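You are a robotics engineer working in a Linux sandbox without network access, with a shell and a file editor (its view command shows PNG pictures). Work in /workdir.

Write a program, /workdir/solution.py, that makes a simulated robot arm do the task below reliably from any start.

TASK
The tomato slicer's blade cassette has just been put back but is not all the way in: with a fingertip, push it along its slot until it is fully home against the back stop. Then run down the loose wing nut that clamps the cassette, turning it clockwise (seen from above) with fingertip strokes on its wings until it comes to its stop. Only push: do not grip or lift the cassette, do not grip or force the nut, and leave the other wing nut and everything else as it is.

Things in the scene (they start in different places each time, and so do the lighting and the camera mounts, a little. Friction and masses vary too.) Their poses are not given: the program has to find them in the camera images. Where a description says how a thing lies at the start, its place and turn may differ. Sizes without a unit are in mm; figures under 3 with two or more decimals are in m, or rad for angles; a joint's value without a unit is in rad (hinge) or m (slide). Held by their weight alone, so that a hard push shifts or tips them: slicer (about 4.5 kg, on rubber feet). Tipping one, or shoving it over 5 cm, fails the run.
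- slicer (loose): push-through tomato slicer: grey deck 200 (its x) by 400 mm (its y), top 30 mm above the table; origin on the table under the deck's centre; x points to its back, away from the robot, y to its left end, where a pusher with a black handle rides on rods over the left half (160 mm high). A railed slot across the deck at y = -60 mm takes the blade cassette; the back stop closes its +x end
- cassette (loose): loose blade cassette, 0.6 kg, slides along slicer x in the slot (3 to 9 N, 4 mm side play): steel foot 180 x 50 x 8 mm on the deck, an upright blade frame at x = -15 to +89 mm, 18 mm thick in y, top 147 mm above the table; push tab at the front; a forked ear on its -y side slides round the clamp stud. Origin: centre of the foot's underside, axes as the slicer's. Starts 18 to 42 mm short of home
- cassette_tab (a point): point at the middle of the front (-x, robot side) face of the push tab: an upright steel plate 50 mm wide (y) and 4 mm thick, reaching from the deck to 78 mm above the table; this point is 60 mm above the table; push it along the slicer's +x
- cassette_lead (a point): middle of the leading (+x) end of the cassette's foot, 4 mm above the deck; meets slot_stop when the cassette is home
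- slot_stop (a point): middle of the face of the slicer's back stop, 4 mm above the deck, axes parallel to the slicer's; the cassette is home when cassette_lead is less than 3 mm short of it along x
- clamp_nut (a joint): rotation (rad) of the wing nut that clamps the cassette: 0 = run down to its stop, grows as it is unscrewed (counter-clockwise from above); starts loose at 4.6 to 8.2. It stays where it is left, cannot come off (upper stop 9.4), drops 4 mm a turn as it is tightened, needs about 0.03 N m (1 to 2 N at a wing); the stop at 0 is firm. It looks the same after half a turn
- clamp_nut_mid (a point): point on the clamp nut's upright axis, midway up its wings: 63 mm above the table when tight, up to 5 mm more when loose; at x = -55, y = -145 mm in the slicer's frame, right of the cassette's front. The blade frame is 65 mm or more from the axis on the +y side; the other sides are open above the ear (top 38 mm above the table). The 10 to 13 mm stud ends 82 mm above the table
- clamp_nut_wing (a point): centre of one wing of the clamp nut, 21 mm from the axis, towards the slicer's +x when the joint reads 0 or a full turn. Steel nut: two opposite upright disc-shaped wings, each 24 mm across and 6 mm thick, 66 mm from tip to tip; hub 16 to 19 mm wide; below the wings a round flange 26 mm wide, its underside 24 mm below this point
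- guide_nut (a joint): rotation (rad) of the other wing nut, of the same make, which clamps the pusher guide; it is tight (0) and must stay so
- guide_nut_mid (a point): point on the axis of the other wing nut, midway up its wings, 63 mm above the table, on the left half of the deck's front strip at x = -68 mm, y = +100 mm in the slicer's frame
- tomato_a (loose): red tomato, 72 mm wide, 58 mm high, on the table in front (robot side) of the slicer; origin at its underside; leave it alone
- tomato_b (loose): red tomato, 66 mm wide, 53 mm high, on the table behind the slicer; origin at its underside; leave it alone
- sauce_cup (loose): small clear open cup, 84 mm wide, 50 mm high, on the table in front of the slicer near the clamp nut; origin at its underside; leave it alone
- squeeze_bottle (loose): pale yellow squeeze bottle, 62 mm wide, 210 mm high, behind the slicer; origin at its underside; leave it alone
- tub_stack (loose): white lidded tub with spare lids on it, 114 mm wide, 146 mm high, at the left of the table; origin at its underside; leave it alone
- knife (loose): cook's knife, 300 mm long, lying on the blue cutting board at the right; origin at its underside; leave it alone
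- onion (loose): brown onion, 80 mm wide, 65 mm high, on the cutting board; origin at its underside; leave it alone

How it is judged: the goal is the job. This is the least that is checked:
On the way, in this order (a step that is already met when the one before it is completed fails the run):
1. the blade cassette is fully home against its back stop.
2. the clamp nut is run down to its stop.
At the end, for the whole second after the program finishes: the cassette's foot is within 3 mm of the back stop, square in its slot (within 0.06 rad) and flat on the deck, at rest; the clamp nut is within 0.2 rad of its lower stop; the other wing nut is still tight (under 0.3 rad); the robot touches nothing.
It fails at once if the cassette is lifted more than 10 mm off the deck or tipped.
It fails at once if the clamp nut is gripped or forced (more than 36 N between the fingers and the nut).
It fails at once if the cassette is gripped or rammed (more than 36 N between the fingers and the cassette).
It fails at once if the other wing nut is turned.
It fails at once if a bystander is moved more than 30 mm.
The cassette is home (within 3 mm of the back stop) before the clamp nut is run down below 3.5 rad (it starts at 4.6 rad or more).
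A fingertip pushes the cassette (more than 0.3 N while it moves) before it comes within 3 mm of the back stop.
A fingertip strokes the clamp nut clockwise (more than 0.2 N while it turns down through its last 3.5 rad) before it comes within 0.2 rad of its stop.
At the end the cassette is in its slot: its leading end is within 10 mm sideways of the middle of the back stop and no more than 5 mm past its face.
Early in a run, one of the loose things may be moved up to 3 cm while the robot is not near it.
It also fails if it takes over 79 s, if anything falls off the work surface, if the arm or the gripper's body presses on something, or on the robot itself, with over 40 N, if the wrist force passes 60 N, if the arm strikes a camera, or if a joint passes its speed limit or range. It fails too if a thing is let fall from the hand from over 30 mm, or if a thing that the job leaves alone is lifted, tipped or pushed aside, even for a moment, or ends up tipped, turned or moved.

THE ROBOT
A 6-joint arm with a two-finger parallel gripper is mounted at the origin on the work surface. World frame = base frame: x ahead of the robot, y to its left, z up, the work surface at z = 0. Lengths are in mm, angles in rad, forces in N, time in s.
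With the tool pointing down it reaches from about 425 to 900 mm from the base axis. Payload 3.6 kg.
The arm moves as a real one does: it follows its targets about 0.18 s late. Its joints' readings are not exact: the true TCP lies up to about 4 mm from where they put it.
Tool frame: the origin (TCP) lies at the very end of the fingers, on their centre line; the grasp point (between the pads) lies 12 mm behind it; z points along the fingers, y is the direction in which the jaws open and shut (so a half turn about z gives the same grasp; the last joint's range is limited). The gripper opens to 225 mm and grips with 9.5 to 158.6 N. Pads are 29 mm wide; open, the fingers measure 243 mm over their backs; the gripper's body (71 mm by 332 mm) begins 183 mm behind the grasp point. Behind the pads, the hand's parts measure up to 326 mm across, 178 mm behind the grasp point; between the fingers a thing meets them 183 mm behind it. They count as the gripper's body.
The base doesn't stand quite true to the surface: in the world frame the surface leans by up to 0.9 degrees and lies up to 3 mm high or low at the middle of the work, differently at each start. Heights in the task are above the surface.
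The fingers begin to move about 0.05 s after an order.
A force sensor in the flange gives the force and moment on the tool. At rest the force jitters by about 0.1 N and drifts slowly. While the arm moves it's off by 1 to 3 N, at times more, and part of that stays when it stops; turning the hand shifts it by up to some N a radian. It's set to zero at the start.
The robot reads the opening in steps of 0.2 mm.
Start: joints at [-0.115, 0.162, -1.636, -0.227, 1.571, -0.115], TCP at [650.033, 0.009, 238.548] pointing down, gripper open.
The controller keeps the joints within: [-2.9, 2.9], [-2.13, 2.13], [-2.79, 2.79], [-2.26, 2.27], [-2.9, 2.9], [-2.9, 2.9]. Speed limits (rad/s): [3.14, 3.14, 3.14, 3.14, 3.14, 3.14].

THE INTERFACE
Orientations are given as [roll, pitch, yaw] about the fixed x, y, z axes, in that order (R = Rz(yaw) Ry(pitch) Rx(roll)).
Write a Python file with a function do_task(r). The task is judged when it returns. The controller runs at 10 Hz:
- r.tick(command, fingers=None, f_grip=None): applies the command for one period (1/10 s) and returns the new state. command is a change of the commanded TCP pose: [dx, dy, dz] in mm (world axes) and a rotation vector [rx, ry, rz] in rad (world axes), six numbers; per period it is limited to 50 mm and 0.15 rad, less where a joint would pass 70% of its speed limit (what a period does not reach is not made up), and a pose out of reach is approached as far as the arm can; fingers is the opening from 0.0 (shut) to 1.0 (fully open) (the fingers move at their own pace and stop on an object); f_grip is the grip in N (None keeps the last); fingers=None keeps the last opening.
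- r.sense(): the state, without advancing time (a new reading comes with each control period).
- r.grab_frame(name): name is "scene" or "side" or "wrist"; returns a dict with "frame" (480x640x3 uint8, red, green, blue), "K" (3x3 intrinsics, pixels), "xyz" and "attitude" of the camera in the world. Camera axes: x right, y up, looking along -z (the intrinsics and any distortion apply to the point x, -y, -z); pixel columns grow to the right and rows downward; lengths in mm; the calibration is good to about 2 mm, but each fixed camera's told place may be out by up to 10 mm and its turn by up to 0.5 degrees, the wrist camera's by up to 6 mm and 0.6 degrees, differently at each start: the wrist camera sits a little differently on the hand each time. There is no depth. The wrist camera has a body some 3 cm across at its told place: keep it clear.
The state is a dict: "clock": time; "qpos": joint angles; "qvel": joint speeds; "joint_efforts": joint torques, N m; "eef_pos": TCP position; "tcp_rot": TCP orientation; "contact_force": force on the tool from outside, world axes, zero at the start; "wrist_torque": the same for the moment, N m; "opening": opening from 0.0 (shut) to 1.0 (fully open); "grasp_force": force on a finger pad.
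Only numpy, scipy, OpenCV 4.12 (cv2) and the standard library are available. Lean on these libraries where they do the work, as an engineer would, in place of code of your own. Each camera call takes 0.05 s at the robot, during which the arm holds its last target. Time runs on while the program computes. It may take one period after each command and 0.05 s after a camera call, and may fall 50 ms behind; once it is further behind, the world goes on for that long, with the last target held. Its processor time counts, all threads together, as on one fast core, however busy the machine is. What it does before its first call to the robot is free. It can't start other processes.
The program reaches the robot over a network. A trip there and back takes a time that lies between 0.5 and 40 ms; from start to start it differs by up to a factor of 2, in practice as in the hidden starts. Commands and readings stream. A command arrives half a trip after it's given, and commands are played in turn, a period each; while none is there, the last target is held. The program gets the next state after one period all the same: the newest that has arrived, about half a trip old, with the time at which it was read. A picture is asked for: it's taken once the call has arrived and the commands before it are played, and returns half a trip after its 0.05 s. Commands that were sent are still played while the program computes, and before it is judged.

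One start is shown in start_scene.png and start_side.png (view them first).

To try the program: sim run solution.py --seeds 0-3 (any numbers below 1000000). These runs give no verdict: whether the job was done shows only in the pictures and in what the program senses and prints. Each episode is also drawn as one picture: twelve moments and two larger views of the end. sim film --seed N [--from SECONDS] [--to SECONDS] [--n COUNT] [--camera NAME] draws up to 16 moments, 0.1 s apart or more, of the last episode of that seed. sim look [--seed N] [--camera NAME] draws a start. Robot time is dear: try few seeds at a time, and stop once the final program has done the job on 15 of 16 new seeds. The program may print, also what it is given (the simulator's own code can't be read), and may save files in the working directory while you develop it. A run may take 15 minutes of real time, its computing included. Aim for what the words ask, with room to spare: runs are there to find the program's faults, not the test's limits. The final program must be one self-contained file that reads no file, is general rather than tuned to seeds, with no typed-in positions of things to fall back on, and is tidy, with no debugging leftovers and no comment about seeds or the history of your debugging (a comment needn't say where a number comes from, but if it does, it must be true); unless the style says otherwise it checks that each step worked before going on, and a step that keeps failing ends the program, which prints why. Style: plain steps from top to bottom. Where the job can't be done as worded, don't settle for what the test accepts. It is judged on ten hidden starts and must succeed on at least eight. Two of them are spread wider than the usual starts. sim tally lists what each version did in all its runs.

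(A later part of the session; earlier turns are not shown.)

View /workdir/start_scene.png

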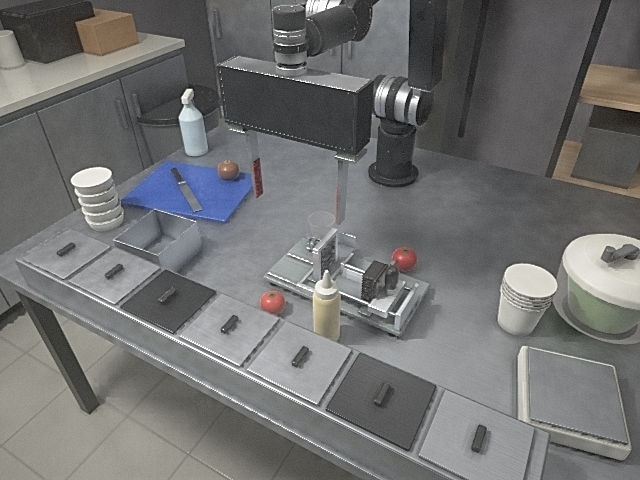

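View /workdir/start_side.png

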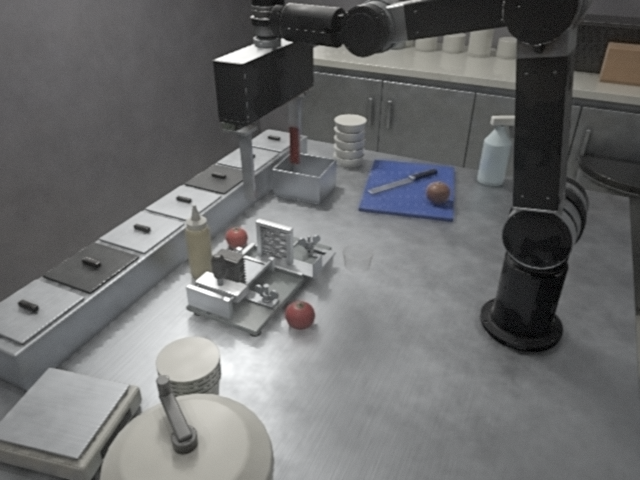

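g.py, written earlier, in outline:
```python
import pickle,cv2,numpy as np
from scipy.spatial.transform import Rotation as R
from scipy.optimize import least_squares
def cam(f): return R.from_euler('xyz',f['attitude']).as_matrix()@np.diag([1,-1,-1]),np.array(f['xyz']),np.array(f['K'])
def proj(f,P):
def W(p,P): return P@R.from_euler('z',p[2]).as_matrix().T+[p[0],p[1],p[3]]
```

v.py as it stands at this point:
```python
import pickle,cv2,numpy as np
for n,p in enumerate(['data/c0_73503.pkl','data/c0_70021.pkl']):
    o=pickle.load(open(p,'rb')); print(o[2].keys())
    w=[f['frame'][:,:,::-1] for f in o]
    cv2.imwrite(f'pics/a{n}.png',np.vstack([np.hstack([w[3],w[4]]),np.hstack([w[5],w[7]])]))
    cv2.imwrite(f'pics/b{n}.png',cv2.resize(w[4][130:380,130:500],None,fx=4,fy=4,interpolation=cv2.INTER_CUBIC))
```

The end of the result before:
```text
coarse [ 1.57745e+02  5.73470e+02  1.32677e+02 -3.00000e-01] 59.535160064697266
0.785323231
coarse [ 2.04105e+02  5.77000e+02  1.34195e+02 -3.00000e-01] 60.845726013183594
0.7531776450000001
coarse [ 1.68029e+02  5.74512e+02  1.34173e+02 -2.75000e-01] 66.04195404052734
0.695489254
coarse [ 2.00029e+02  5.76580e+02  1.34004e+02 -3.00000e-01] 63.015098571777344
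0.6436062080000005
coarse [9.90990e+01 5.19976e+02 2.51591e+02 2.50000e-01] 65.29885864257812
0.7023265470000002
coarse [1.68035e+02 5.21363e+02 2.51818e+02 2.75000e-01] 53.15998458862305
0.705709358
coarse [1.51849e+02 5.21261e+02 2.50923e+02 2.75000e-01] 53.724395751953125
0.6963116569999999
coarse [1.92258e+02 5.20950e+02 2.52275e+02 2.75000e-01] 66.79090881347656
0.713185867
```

```bash
cd /workdir; sim run co.py --seeds 1-4; ls data
```

```text
seed 1: ran (17.14 s, 0.38 s of it while the program computed)
  peaks (forces smoothed over 0.04 s; joint_speed as a share of its limit): {'wrist_N': 3.77, 'joint_speed': 0.42}
  printed:
    1.5 [ 0.5 -0.1  0.3] [ 0.01 -0.13 -1.69  0.01  1.57  0.01] [0.5 0.2 0.5] 1.0
    coarse [1.69955e+02 5.19830e+02 2.50787e+02 2.75000e-01] 56.303627014160156
    3.1 [ 0.2 -0.3  0.5] [ 0.2  -0.2  -1.98 -0.21  1.57 -0.07] [1.1 1.3 0.5] 1.0
    4.6 [-0.7  0.2  0.3] [ 0.13 -0.13 -1.93 -0.23  1.57 -0.84] [2.1 5.  0.1] 1.0
    7.1 [0.3 0.  0.5] [ 0.25 -0.12 -1.92 -0.23  1.57  0.67] [-2.1 -1.   0.4] 1.0
    8.8 [1.3 0.2 1.1] [-0.01 -0.29 -2.14 -0.36  1.85 -0.29] [ 1.   0.5 -0.5] 1.0
    10.1 [-0.2 -0.5  0.5] [ 0.38 -0.01 -1.74  0.01  1.34  0.11] [1.5 2.1 0.7] 1.0
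    12.7 [0.3 0.  0.5] [ 0.2  -0.3  -2.17 -0.3   1.57 -0.08] [1.5 1.2 1.1] 0.002
    13.8 [0.7 0.  1. ] [ 0.19 -0.32 -2.45 -0.57  1.57 -0.09] [1.5 1.5 0.3] 0.002
    14.8 [-0.4  0.1  0.2] [ 0.01 -0.18 -2.37 -0.62  1.57 -0.27] [1.  1.1 0.5] 0.002
    15.8 [0.3 0.3 0.5] [-0.09 -0.16 -2.36 -0.62  1.57 -0.36] [ 0.7  1.4 -0.1] 0.002
seed 2: ran (17.13 s, 0.37 s of it while the program computed)
  peaks (forces smoothed over 0.04 s; joint_speed as a share of its limit): {'wrist_N': 3.82, 'joint_speed': 0.4}
  printed:
    1.5 [ 0.5 -0.2  0.3] [ 0.01 -0.13 -1.69  0.01  1.57  0.01] [ 0.8 -0.1  0.2] 1.0
    coarse [ 1.31454e+02  6.27834e+02  4.40400e+00 -2.50000e-01] 53.70384979248047
    3.1 [0.2 0.4 1.1] [-0.2  -0.08 -1.89 -0.23  1.57  0.05] [-0.2 -0.5  0.5] 1.0
    4.5 [-0.7  0.1 -0.6] [-0.28 -0.02 -1.83 -0.24  1.57 -0.73] [0.4 1.  0.3] 1.0
    7.1 [ 0.6 -0.1  0.7] [-0.17 -0.   -1.81 -0.24  1.57  0.78] [-1.5 -1.5  0.5] 1.0
    8.8 [0.8 0.1 0.6] [-0.39 -0.18 -2.1  -0.46  1.84 -0.15] [-0.3 -0.9 -0. ] 1.0
    10.1 [ 0.2 -0.3  0.9] [-0.06  0.12 -1.59  0.05  1.36  0.2 ] [-0.1 -0.7  0.1] 1.0
    12.7 [ 0.3 -0.1  0.5] [-0.2  -0.17 -2.08 -0.34  1.57  0.05] [-0.1 -0.7  0.5] 0.002
    13.8 [ 0.9 -0.8  1.8] [-0.2  -0.18 -2.36 -0.62  1.57  0.05] [-0.  -0.4  0.4] 0.002
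    14.8 [-0.2  0.9  0. ] [-0.37 -0.09 -2.29 -0.64  1.57 -0.12] [-0.4 -0.3 -0.2] 0.002
    15.8 [0.3 0.3 0.5] [-0.47 -0.08 -2.29 -0.64  1.57 -0.22] [-0.1 -0.1  0.1] 0.002
seed 3: ran (16.83 s, 0.37 s of it while the program computed)
  peaks (forces smoothed over 0.04 s; joint_speed as a share of its limit): {'wrist_N': 3.92, 'joint_speed': 0.43}
  printed:
    1.5 [ 0.5 -0.2  0.3] [ 0.01 -0.13 -1.69  0.01  1.57  0.01] [ 0.2 -0.3  0. ] 1.0
    coarse [1.48619e+02 5.54704e+02 9.71270e+01 5.00000e-02] 54.28211212158203
    2.9 [-0.   0.7  0.5] [-0.08 -0.22 -2.   -0.21  1.57 -0.13] [-0.2 -0.3  0.2] 1.0
    4.3 [-0.6 -0.1  0.2] [-0.15 -0.15 -1.94 -0.22  1.57 -0.9 ] [-1.6  0.4 -0. ] 1.0
    6.8 [ 0.2 -0.1  0.4] [-0.04 -0.15 -1.94 -0.22  1.57  0.61] [ 0.5 -0.9  0.5] 1.0
    8.5 [ 1.5 -0.1  1.3] [-0.31 -0.3  -2.14 -0.32  1.86 -0.37] [-0.  -0.3  0.6] 1.0
    9.8 [-0.2 -0.3  0.5] [ 0.1  -0.04 -1.78 -0.01  1.33  0.05] [-0.3 -0.1 -0.6] 1.0
    12.4 [ 0.3 -0.   0.5] [-0.1  -0.33 -2.19 -0.29  1.57 -0.15] [ 0.3 -0.   0.1] 0.002
    13.4 [ 0.6 -0.1  0.9] [-0.12 -0.35 -2.47 -0.55  1.57 -0.17] [-0.1  0.  -0. ] 0.002
    14.5 [-0.3  0.3  0.3] [-0.29 -0.2  -2.38 -0.61  1.57 -0.34] [-0.3  0.3 -0.3] 0.002
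    15.5 [0.4 0.3 0.5] [-0.38 -0.17 -2.36 -0.62  1.57 -0.43] [0.  0.5 0.1] 0.002
seed 4: ran (17.27 s, 0.5 s of it while the program computed)
  peaks (forces smoothed over 0.04 s; joint_speed as a share of its limit): {'wrist_N': 3.51, 'joint_speed': 0.41}
  printed:
    1.5 [ 0.5 -0.2  0.3] [ 0.01 -0.13 -1.69  0.01  1.57  0.01] [1.1 0.1 0.5] 1.0
    coarse [ 1.28481e+02  5.92213e+02  1.04110e+01 -2.50000e-01] 52.497215270996094
    3.1 [0.2 0.5 0.6] [-0.21 -0.17 -1.96 -0.22  1.57  0.04] [-0.3  1.4  0.5] 1.0
    4.6 [-0.7  0.1  0.2] [-0.28 -0.11 -1.91 -0.23  1.57 -0.73] [ 1.6 -1.   0.2] 1.0
    7.2 [0.4 0.  0.5] [-0.17 -0.09 -1.89 -0.23  1.57  0.78] [-0.2  3.6  0.3] 1.0
    8.8 [ 1.1 -0.2  1. ] [-0.41 -0.28 -2.16 -0.42  1.84 -0.17] [-0.4  0.6 -0.9] 1.0
    10.2 [ 0.  -0.3  0.7] [-0.05  0.04 -1.68  0.05  1.36  0.2 ] [0.1 1.9 1.1] 1.0
    12.8 [ 0.3 -0.   0.5] [-0.2  -0.27 -2.15 -0.31  1.57  0.05] [0.1 1.4 0.5] 0.002
    13.8 [ 1.  -0.8  1.9] [-0.2  -0.28 -2.43 -0.58  1.57  0.05] [-0.1  1.   0.2] 0.002
    14.9 [-0.2  0.9 -0. ] [-0.39 -0.18 -2.37 -0.62  1.57 -0.14] [-0.1  1.3  0.1] 0.002
    15.8 [0.5 0.2 0.6] [-0.49 -0.18 -2.37 -0.62  1.57 -0.24] [-0.7  1.4  0.6] 0.002
seed 1 drawn, picture: /workdir/pics/film_6_1.png
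seed 2 drawn, picture: /workdir/pics/film_6_2.png
seed 3 drawn, picture: /workdir/pics/film_6_3.png
seed 4 drawn, picture: /workdir/pics/film_6_4.png
4 run
c0_70021.pkl
c0_73503.pkl
c1_519_250.pkl
c1_554_97.pkl
c1_592_10.pkl
c1_627_4.pkl
```

```bash
cd /workdir; cat > v.py <<'E'
import pickle,cv2,numpy as np,glob
from g import *
rows=[]
for n,pk in enumerate(sorted(glob.glob('data/c1*'))):
    p,o=pickle.load(open(pk,'rb'))
    rows.append(np.hstack([cv2.resize(o[i]['frame'][100:300,170:450,::-1],None,fx=2.2,fy=2.2,interpolation=cv2.INTER_CUBIC) for i in(8,9,10)]))
    if n==1: cv2.imwrite('pics/a0.png',np.vstack([np.hstack([o[i]['frame'][:380,:,::-1] for i in r]) for r in((1,2,3),(4,5,6),(7,8,9))]))
cv2.imwrite('pics/a1.png',np.vstack(rows))
E
python3 v.py
```

View /workdir/pics/a0.png

View /workdir/pics/a1.png

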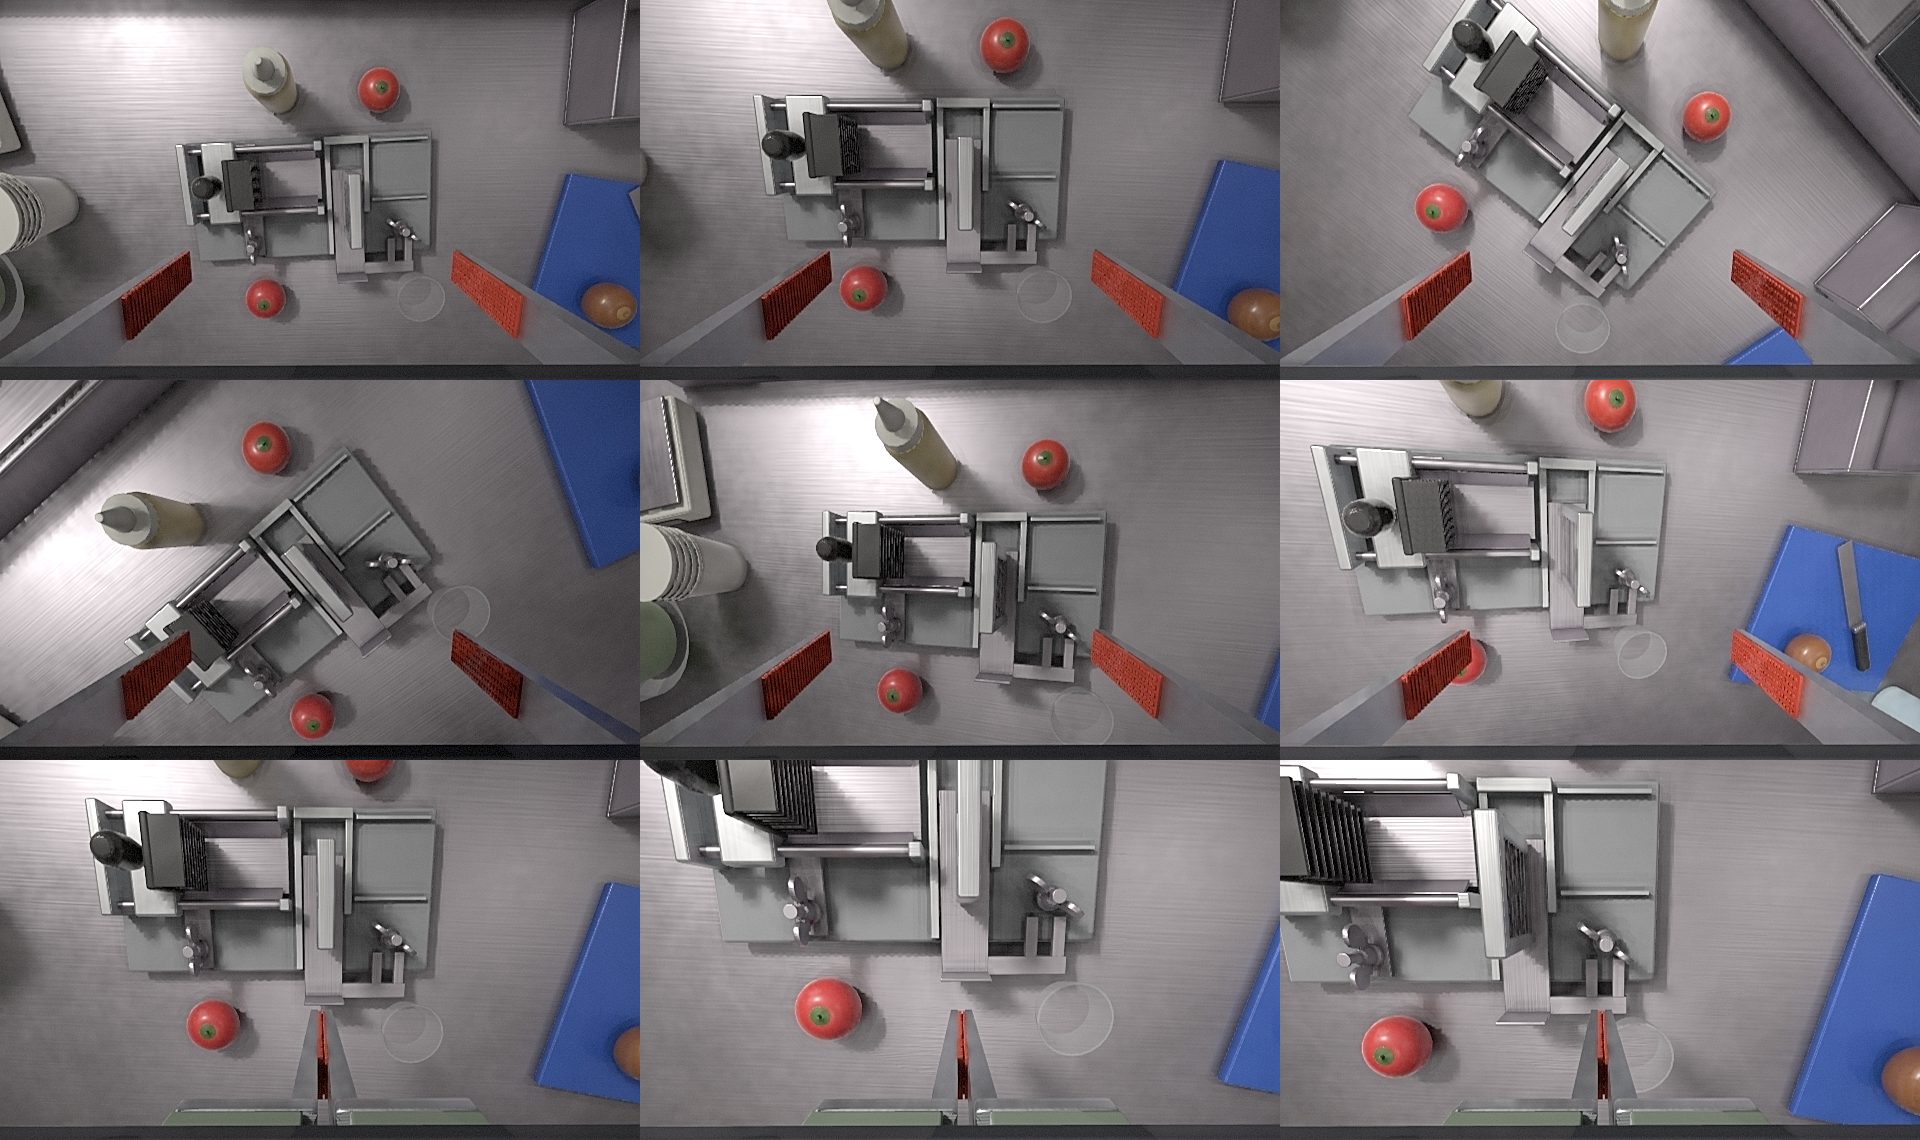

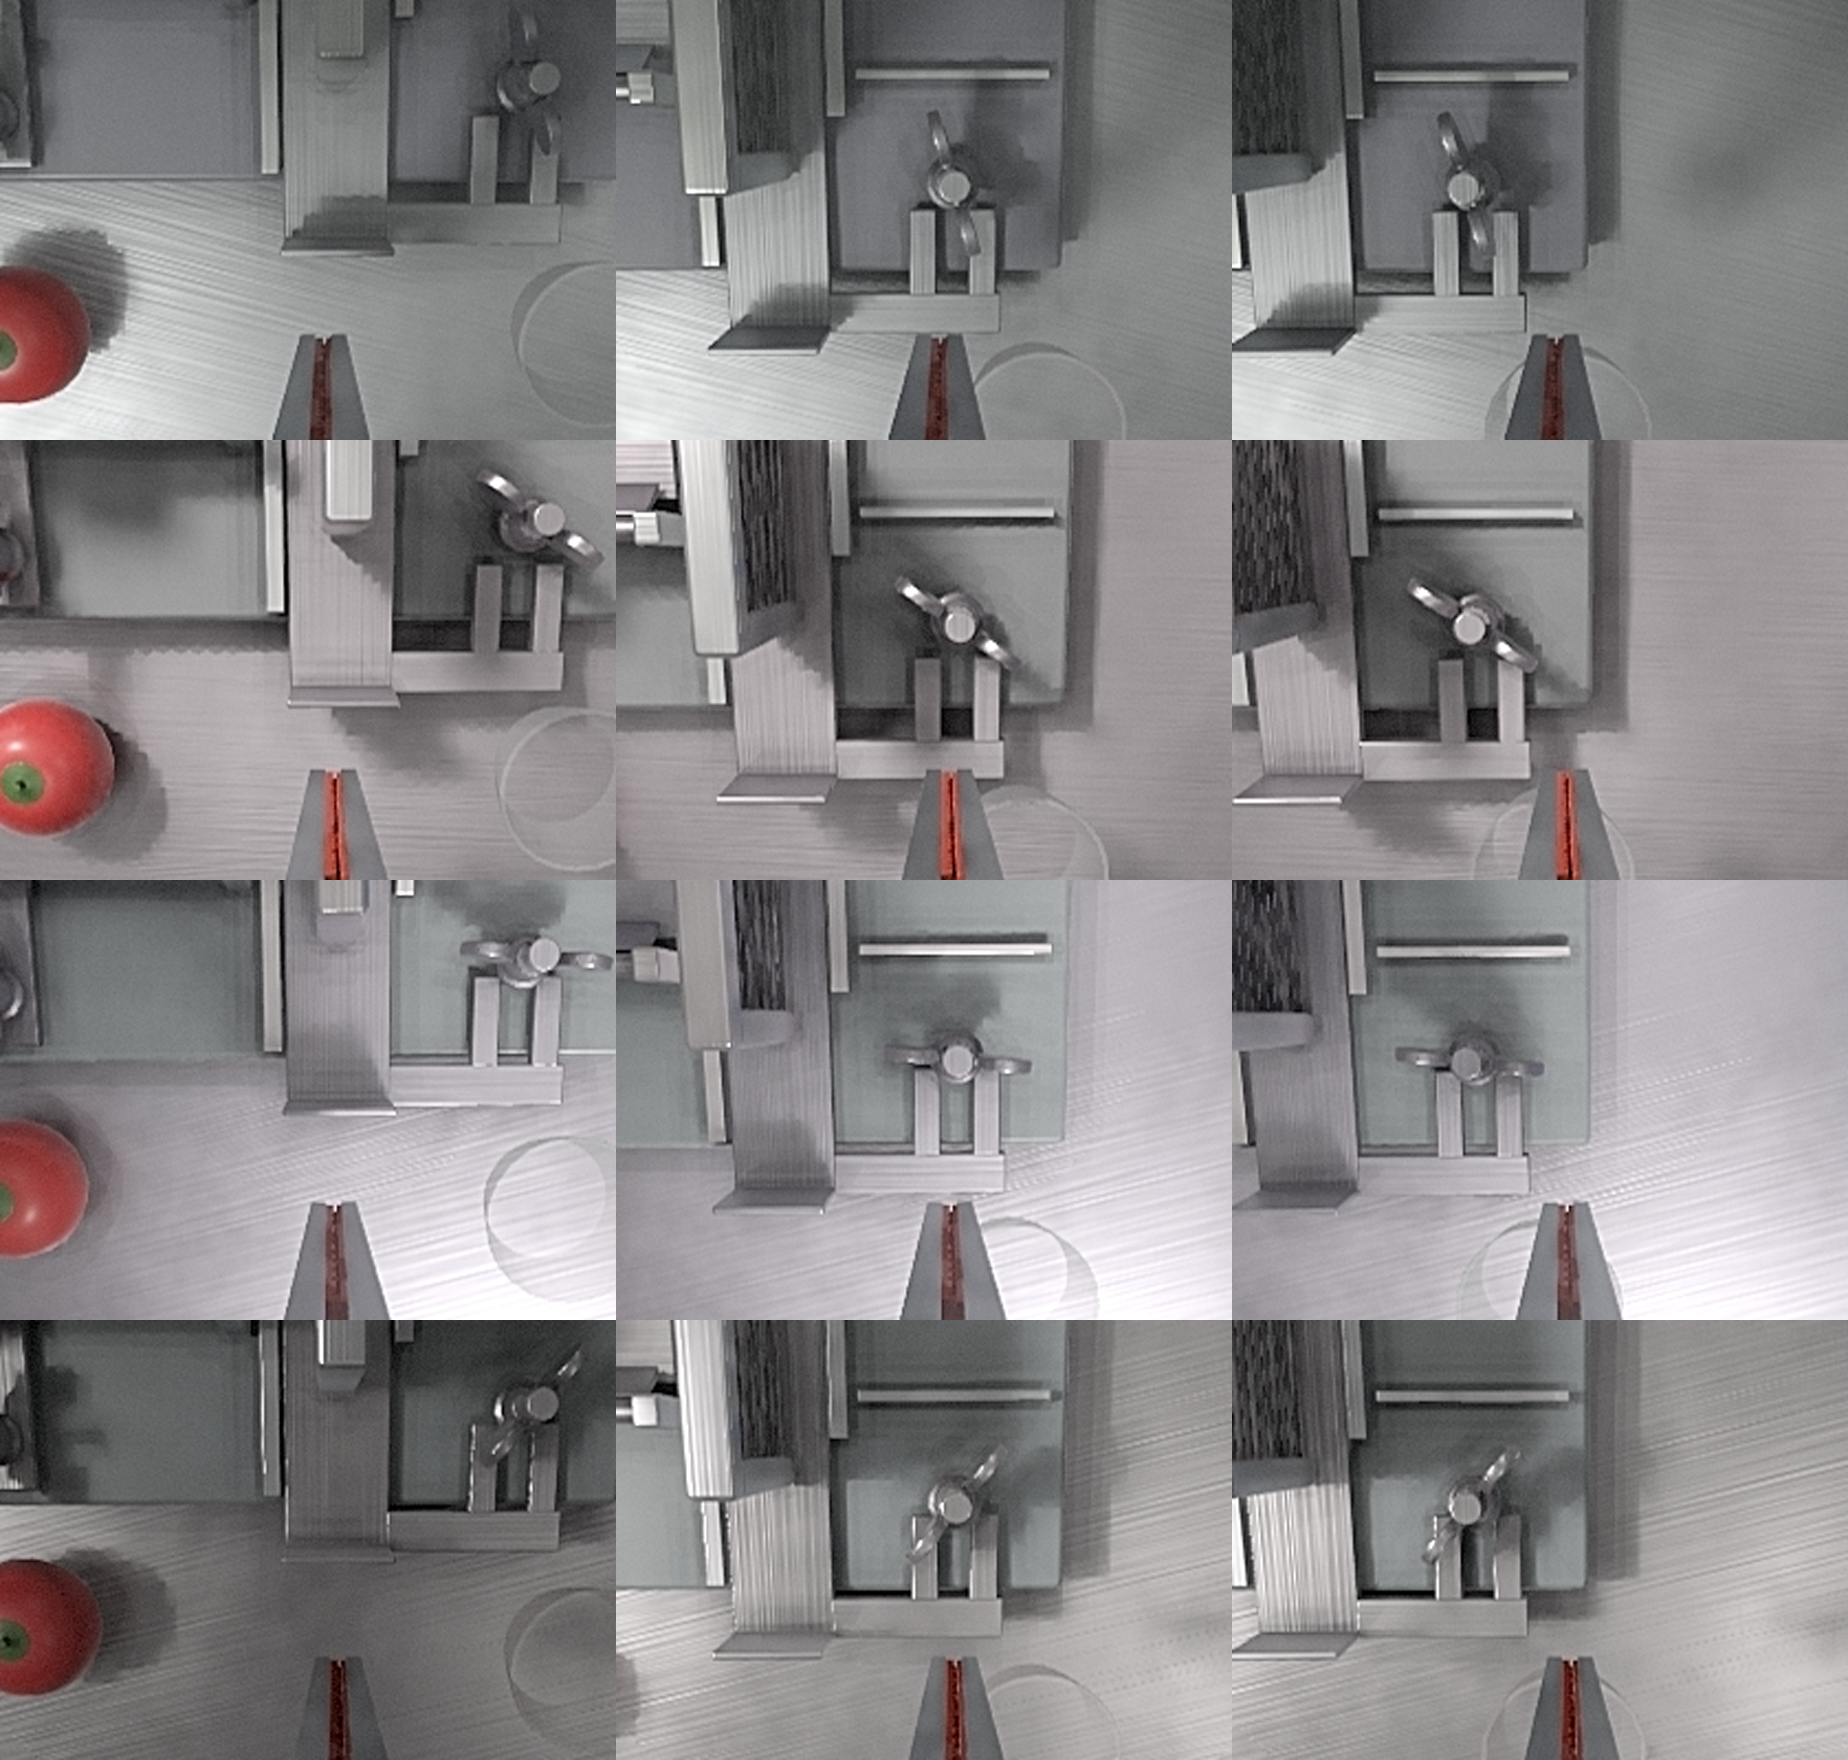

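```bash
cd /workdir; cat > ba.py <<'E'
import pickle,cv2,numpy as np,glob,sys
from scipy.spatial.transform import Rotation as R
from scipy.optimize import least_squares
from scipy.ndimage import map_coordinates
D=[pickle.load(open(pk,'rb')) for pk in sorted(glob.glob('data/c1*'))]
def P(f,x,pts):
    Rc=R.from_euler('xyz',f['attitude']).as_matrix()@np.diag([1,-1,-1])
    w=pts@R.from_euler('xyz',x[3:6]).as_matrix().T+x[:3]
    q=((w-f['xyz'])@Rc-x[6:9])@R.from_rotvec(x[9:12]).as_matrix()
    q=q@np.array(f['K']).T
    return q[...,:2]/q[...,2:]
# name, axis along, a0,a1, lateral, z, free
E=[('deckR',0,-92,92,-200,30,0),('deckF1',1,-20,60,-100,30,0),('deckF2',1,125,190,-100,30,0),('deckF3',1,-195,-175,-100,30,0),('deckB',1,-195,-105,100,30,0),('deckL',0,-92,-50,200,30,0),
('railLo',0,-95,-25,-25,44,1),('railLi',0,-95,80,-33,44,1),('railLend',1,-32,-26,-97,44,1),('railRi',0,-15,80,-87,44,1),('railRo',0,-15,80,-95,44,1),('railRend',1,-94,-88,-22,44,1),
('stopB',1,-90,-30,100,50,1),('stopF',1,-82,-38,89,50,1),
('r1a',1,-185,-105,92,36,1),('r1b',1,-185,-105,88,36,1),('r2a',1,-185,-105,-2,36,1),('r2b',1,-185,-105,-6,36,1),
]
def pts(e,lat=None,z=None):
    a=np.linspace(e[2],e[3],max(2,int((e[3]-e[2])/8)))
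    p=np.zeros((len(a),3)); p[:,e[1]]=a; p[:,1-e[1]]=e[4] if lat is None else lat; p[:,2]=e[5] if z is None else z
    return p
def rect(f,x,z,s=5,xr=(-140,115),yr=(-215,20)):
    X,Y=np.meshgrid(np.arange(xr[1],xr[0],-1/s),np.arange(yr[1],yr[0],-1/s),indexing='ij')
    uv=P(f,x,np.dstack([X,Y,0*X+z])).astype('f4')
    im=cv2.remap(np.ascontiguousarray(f['frame'][:,:,::-1]),uv[...,0],uv[...,1],cv2.INTER_CUBIC)
    for a in range(-140,xr[1],20):
        v=min(int((xr[1]-a)*s),len(im)-1); cv2.putText(im,str(a),(0,v),0,.4,(0,255,255)); im[v,::9]=(0,255,255)
    for y in range(-200,yr[1],20):
        u=int((yr[1]-y)*s); cv2.putText(im,str(y),(u,12),0,.4,(0,255,255)); im[::9,u]=(0,255,255)
    return im
def match(f,x,e,rng):
    if 'g' not in f: f['g']=np.log(cv2.GaussianBlur(cv2.cvtColor(f['frame'],cv2.COLOR_RGB2GRAY).astype('f4'),(0,0),.7)+20)
    p=pts(e); uv=P(f,x,p); d=uv[-1]-uv[0]; d/=np.linalg.norm(d); n=np.array([-d[1],d[0]])
    s=np.arange(-rng,rng+.01,.25)
    q=uv[:,None,None]+s[None,:,None,None]*n+np.arange(-3,4)[None,None,:,None]*d
    S=lambda q:map_coordinates(f['g'],[q[...,1],q[...,0]],order=1,mode='nearest').mean(2)
    g=np.abs(S(q+.5*n)-S(q-.5*n)); k=g.argmax(1)
    ok=(g.max(1)>.025)&(k>0)&(k<len(s)-1)&(uv[:,1]>3)&(uv[:,1]<335)&(uv[:,0]>3)&(uv[:,0]<636)&((uv[:,1]<245)|(abs(uv[:,0]-320)<115))
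    return ok,uv+s[k,None]*n,n
def fit(o,x,E,rngs=(6,5,4,3,2,2)):
    for rng in rngs:
        M=[]
        for f in o:
            m=[(pts(e),)+match(f,x,e,rng) for e in E]
            M.append((f,np.vstack([a[0][a[1]] for a in m]),np.vstack([a[2][a[1]] for a in m]),np.vstack([np.tile(a[3],(a[1].sum(),1)) for a in m])))
        fun=lambda x:np.concatenate([((P(f,x,p)-u)*n).sum(1) for f,p,u,n in M]+[x[6:9]/6,x[9:]/.01,x[3:5]/.015])
        s=least_squares(fun,x,loss='cauchy',f_scale=rng/4,x_scale='jac'); x=s.x
    print(x.round(3),np.median(abs(s.fun)).round(2),len(s.fun)); return x
if __name__=='__main__':
    np.set_printoptions(suppress=True,linewidth=200)
    X=[fit(o[1:],np.r_[p[0],p[1],0,0,0,p[2],np.zeros(6)],E[:6]) for p,o in D]
    pickle.dump(X,open('data/X.pkl','wb'))
    o=D[1][1]; cv2.imwrite('pics/a0.png',np.hstack([rect(o[i],X[1],40,4) for i in (7,9)]))
E
python3 ba.py
```

View /workdir/pics/a0.png

```text
[521.77  245.716  -5.514   0.015   0.061   0.271   6.571  -0.038  -2.25    0.004  -0.003  -0.001] 0.36 481
[552.463  90.311  -5.106   0.056   0.077   0.056   9.875   0.7    -6.088   0.001  -0.01   -0.025] 0.42 473
[586.655   7.327  -1.236  -0.005   0.121  -0.257   2.535   9.546 -11.501   0.011  -0.003   0.003] 0.49 460
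[628.157   6.544  -3.702   0.031   0.044  -0.24    3.041  -2.755  -6.057   0.     -0.009  -0.02 ] 0.46 495
```

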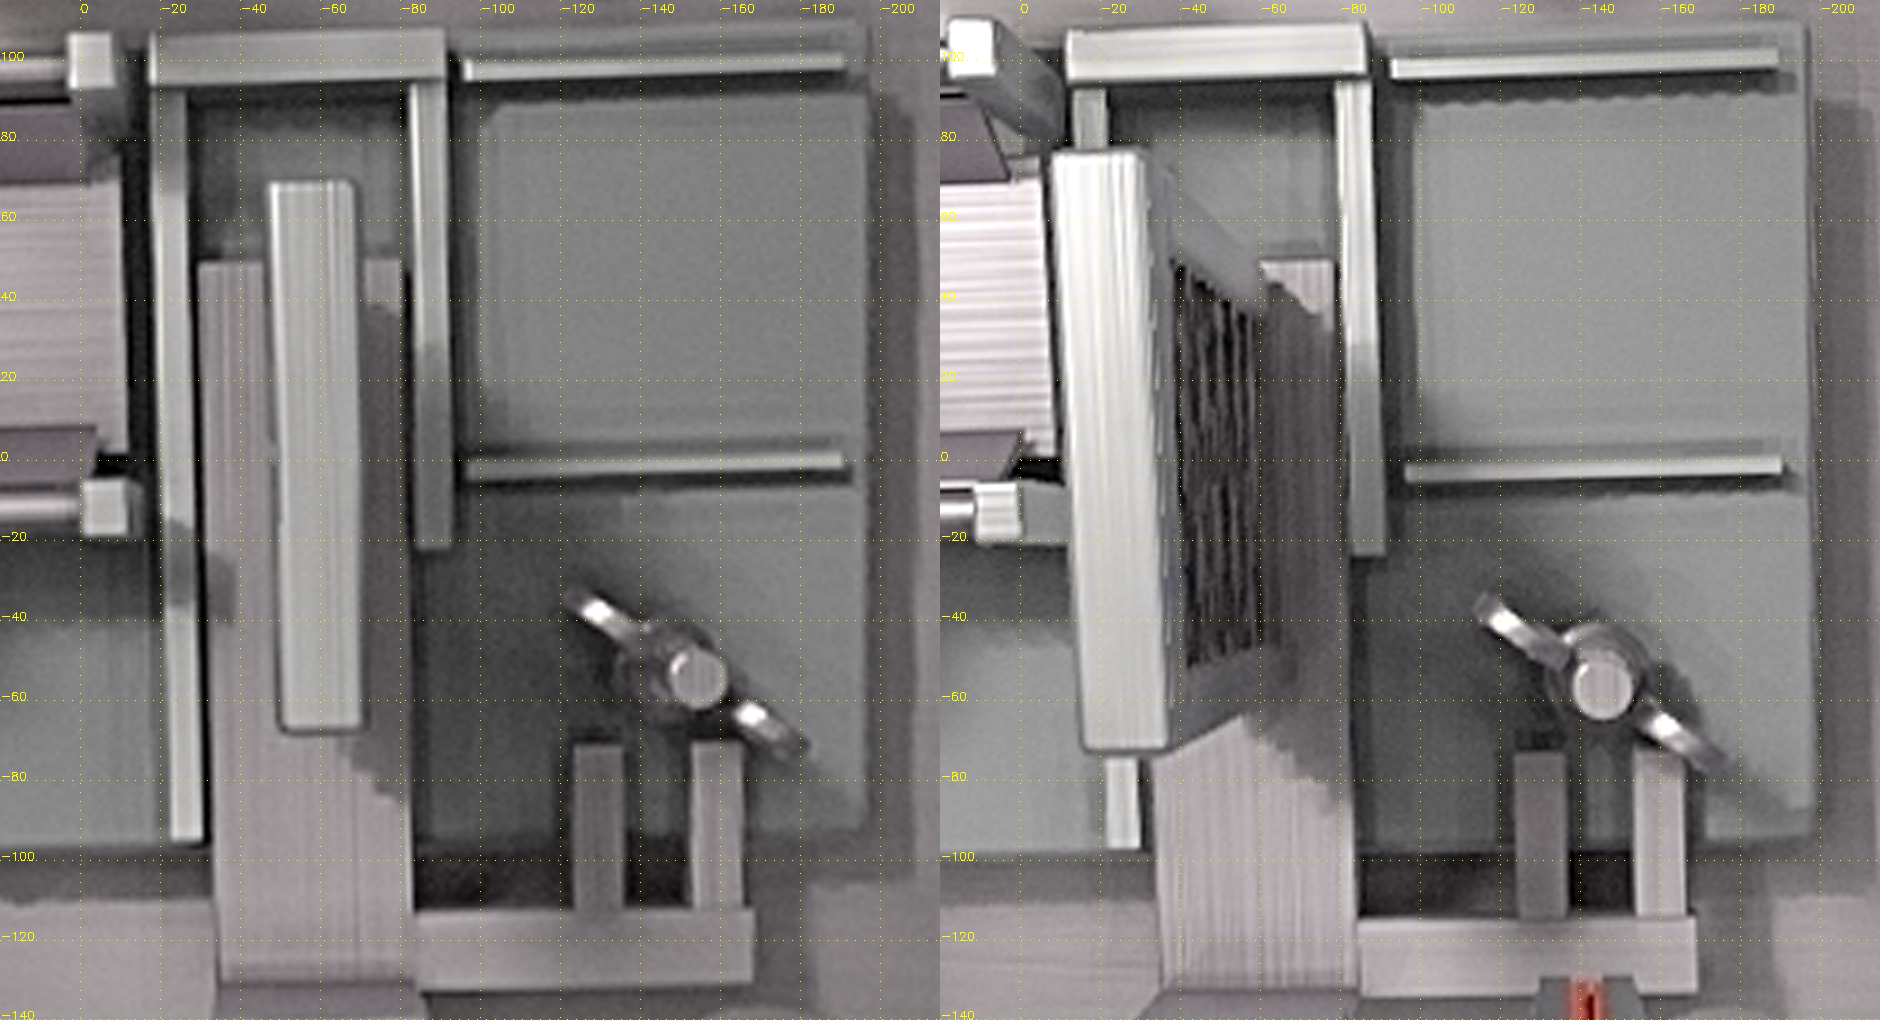

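```bash
cd /workdir; cat > ba2.py <<'E'
from ba import *
import ba
np.set_printoptions(suppress=True,linewidth=200)
# name, axis, a0,a1, lateral, z, free, polarity (+1: brighter at larger lateral)
E=[['deckR',0,-92,92,-200,30,0,0],['deckF1',1,-20,60,-100,30,0,0],['deckF2',1,125,190,-100,30,0,0],['deckF3',1,-195,-175,-100,30,0,0],['deckB',1,-195,-105,100,30,0,0],['deckL',0,-92,-50,200,30,0,0],
['railLo',0,-92,80,-25,44,1,-1],['railLi',0,-92,80,-33,44,1,1],['railRi',0,-15,80,-87,44,1,-1],['railRo',0,-15,80,-95,44,1,1],['railLend',1,-31,-27,-98,44,1,1],['railRend',1,-93,-89,-24,44,1,1],
['stopB',1,-90,-30,100,52,1,-1],['stopF',1,-82,-38,88,52,1,1],
['r1a',1,-185,-105,92,40,1,-1],['r1b',1,-185,-105,88,40,1,1],['r2a',1,-185,-105,-2,40,1,-1],['r2b',1,-185,-105,-6,40,1,1],
['p1F',1,-16,-10,-20,75,1,1],['p1B',1,-16,-10,-9,75,1,-1],['p1R',0,-18,-11,-18,75,1,1],
['p2F',1,-16,-10,80,75,1,1],['p2B',1,-16,-10,92,75,1,-1],['p2R',0,82,90,-18,75,1,1],
]
def match(f,x,e,rng):
    if 'g' not in f: f['g']=np.log(cv2.GaussianBlur(cv2.cvtColor(f['frame'],cv2.COLOR_RGB2GRAY).astype('f4'),(0,0),.7)+20)
    p=pts(e); uv=P(f,x,p); d=uv[-1]-uv[0]; d/=np.linalg.norm(d); n=np.array([-d[1],d[0]])
    if (P(f,x,pts(e,e[4]+1))[0]-uv[0])@n<0: n=-n
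    s=np.arange(-rng,rng+.01,.25)
    q=uv[:,None,None]+s[None,:,None,None]*n+np.arange(-2,3)[None,None,:,None]*d
    S=lambda q:map_coordinates(f['g'],[q[...,1],q[...,0]],order=1,mode='nearest').mean(2)
    g=(S(q+.5*n)-S(q-.5*n)); g=g*e[7] if e[7] else abs(g); k=g.argmax(1)
    ok=(g.max(1)>.025)&(k>0)&(k<len(s)-1)&(uv[:,1]>3)&(uv[:,1]<335)&(uv[:,0]>3)&(uv[:,0]<636)&((uv[:,1]<245)|(abs(uv[:,0]-320)<115))
    # occlusion by blade frame
    c=R.from_euler('xyz',x[3:6]).inv().apply(f['xyz']-x[:3]); 
    with np.errstate(all='ignore'): t=(np.array([[-62,-72,38],[75,-48,150]])[:,None]-p)/(c-p)
    ok&=~(t.min(0).max(1)<t.max(0).min(1))
    return ok,uv+s[k,None]*n,n
ba.match=match
if __name__=='__main__':
  X=np.array([np.r_[p[0],p[1],0,0,0,p[2],np.zeros(6)] for p,o in D]); L=np.array([e[4:6] for e in E],float); L0=L.copy(); fr=np.array([e[6] for e in E])>0
  for it,rng in enumerate((6,5,5,4,4,3,3,2,2,1.5)):
    M=[]
    for si,(p,o) in enumerate(D):
        for f in o[1:]:
            m=[(pts(e),)+match(f,X[si],e,rng) for e in E]
            M.append((si,f,np.vstack([a[0][a[1]] for a in m]),np.vstack([a[2][a[1]] for a in m]),np.vstack([np.tile(a[3],(a[1].sum(),1)) for a in m]),np.concatenate([np.full(a[1].sum(),i) for i,a in enumerate(m)])))
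    ax=np.array([1-e[1] for e in E])
    def fun(v):
        X=v[:48].reshape(4,12); l=L.copy(); l[fr]=v[48:].reshape(-1,2); out=[]
        for si,f,p,u,n,ei in M:
            p=p.copy(); p[np.arange(len(p)),ax[ei]]=l[ei,0]; p[:,2]=l[ei,1]
            out.append(((P(f,X[si],p)-u)*n).sum(1))
        return np.concatenate(out)
    w=6 if it<4 else 1
    def loss(z):
        r=np.array([np.log1p(z),1/(1+z),-1/(1+z)**2]); k=N; r[0,k:]=z[k:]; r[1,k:]=1; r[2,k:]=0; return r
    v=np.r_[X.ravel(),L[fr].ravel()]; N=len(fun(v))
    s=least_squares(lambda v:np.r_[fun(v),w*(v[:48].reshape(4,12)[:,[2,3,4,6,7,8,9,10,11]]/[4,.008,.008,3,3,3,.005,.005,.005]).ravel(),w*(v[48:]-L0[fr].ravel())/8],v,loss=loss,f_scale=rng/4,x_scale='jac',max_nfev=15)
    X=s.x[:48].reshape(4,12); L[fr]=s.x[48:].reshape(-1,2)
    for e,l in zip(E,L): e[4:6]=l
    print(np.median(abs(s.fun)),N)
  print(X.round(4)); ei=np.concatenate([m[5] for m in M])
  for i,e in enumerate(E): print(e[0],np.round(e[4:6],1),(ei==i).sum(),np.median(s.fun[:N][ei==i]).round(2),np.median(abs(s.fun[:N][ei==i])).round(2))
  pickle.dump((X,E),open('data/X.pkl','wb'))
  o=D[1][1]; cv2.imwrite('pics/a0.png',np.hstack([rect(o[i],X[1],40,4) for i in (7,9)]))
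E
python3 ba2.py
```

View /workdir/pics/a0.png

```text
0.3159519959128929 6353
0.29211388320286147 6162
0.3140351883149218 6278
0.27981577106860445 6327
0.2749383880445934 6317
0.2528064107837283 6391
0.2569860223698711 6395
0.2496191432317535 6309
0.25162125765530763 6267
0.2529778775609895 6241
[[523.3373 247.2359  -4.0225   0.0017   0.0113   0.2745   3.3095   0.3455  -0.1207   0.0053   0.0026   0.0032]
 [556.026   94.6155  -4.4384  -0.0008  -0.0111   0.0528  -0.1987   1.9918   0.938    0.0037   0.0033  -0.0007]
 [591.8063   8.7794  -0.7809  -0.0067   0.0115  -0.2438   0.6528   4.9793  -5.1917   0.0048  -0.0005   0.0034]
 [630.6719   6.9029  -3.8692   0.0043   0.0073  -0.2409  -0.7504  -1.5857  -2.9213   0.0022  -0.0031  -0.0066]]
deckR [-200.   30.] 832 -0.0 0.29
deckF1 [-100.   30.] 358 -0.23 0.27
deckF2 [-100.   30.] 271 0.02 0.27
deckF3 [-100.   30.] 44 -0.2 0.52
deckB [100.  30.] 279 0.27 0.33
deckL [200.  30.] 137 0.04 0.26
railLo [-25.9  45.1] 647 -0.01 0.25
railLi [-34.6  44.7] 555 0.0 0.25
railRi [-88.1  45.5] 371 -0.0 0.25
railRo [-96.6  46.4] 384 0.01 0.25
railLend [-95.   45.7] 78 0.0 0.24
railRend [-25.1  46. ] 68 0.0 0.24
stopB [96.6 51.7] 208 -0.02 0.23
stopF [84.6 52.6] 95 -0.01 0.25
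r1a [90.2 43.7] 358 -0.01 0.22
r1b [85.6 43.9] 358 -0.0 0.25
r2a [-3.5 42.1] 398 0.0 0.24
r2b [-8.1 42. ] 398 0.01 0.25
p1F [-20.3  80. ] 75 0.0 0.21
p1B [-7.6 80.4] 67 0.02 0.38
p1R [-20.9  80.7] 70 0.0 0.27
p2F [77.6 80.4] 63 0.04 0.4
p2B [90.4 78.9] 65 0.02 0.25
p2R [-20.9  80.9] 62 0.03 0.27
```

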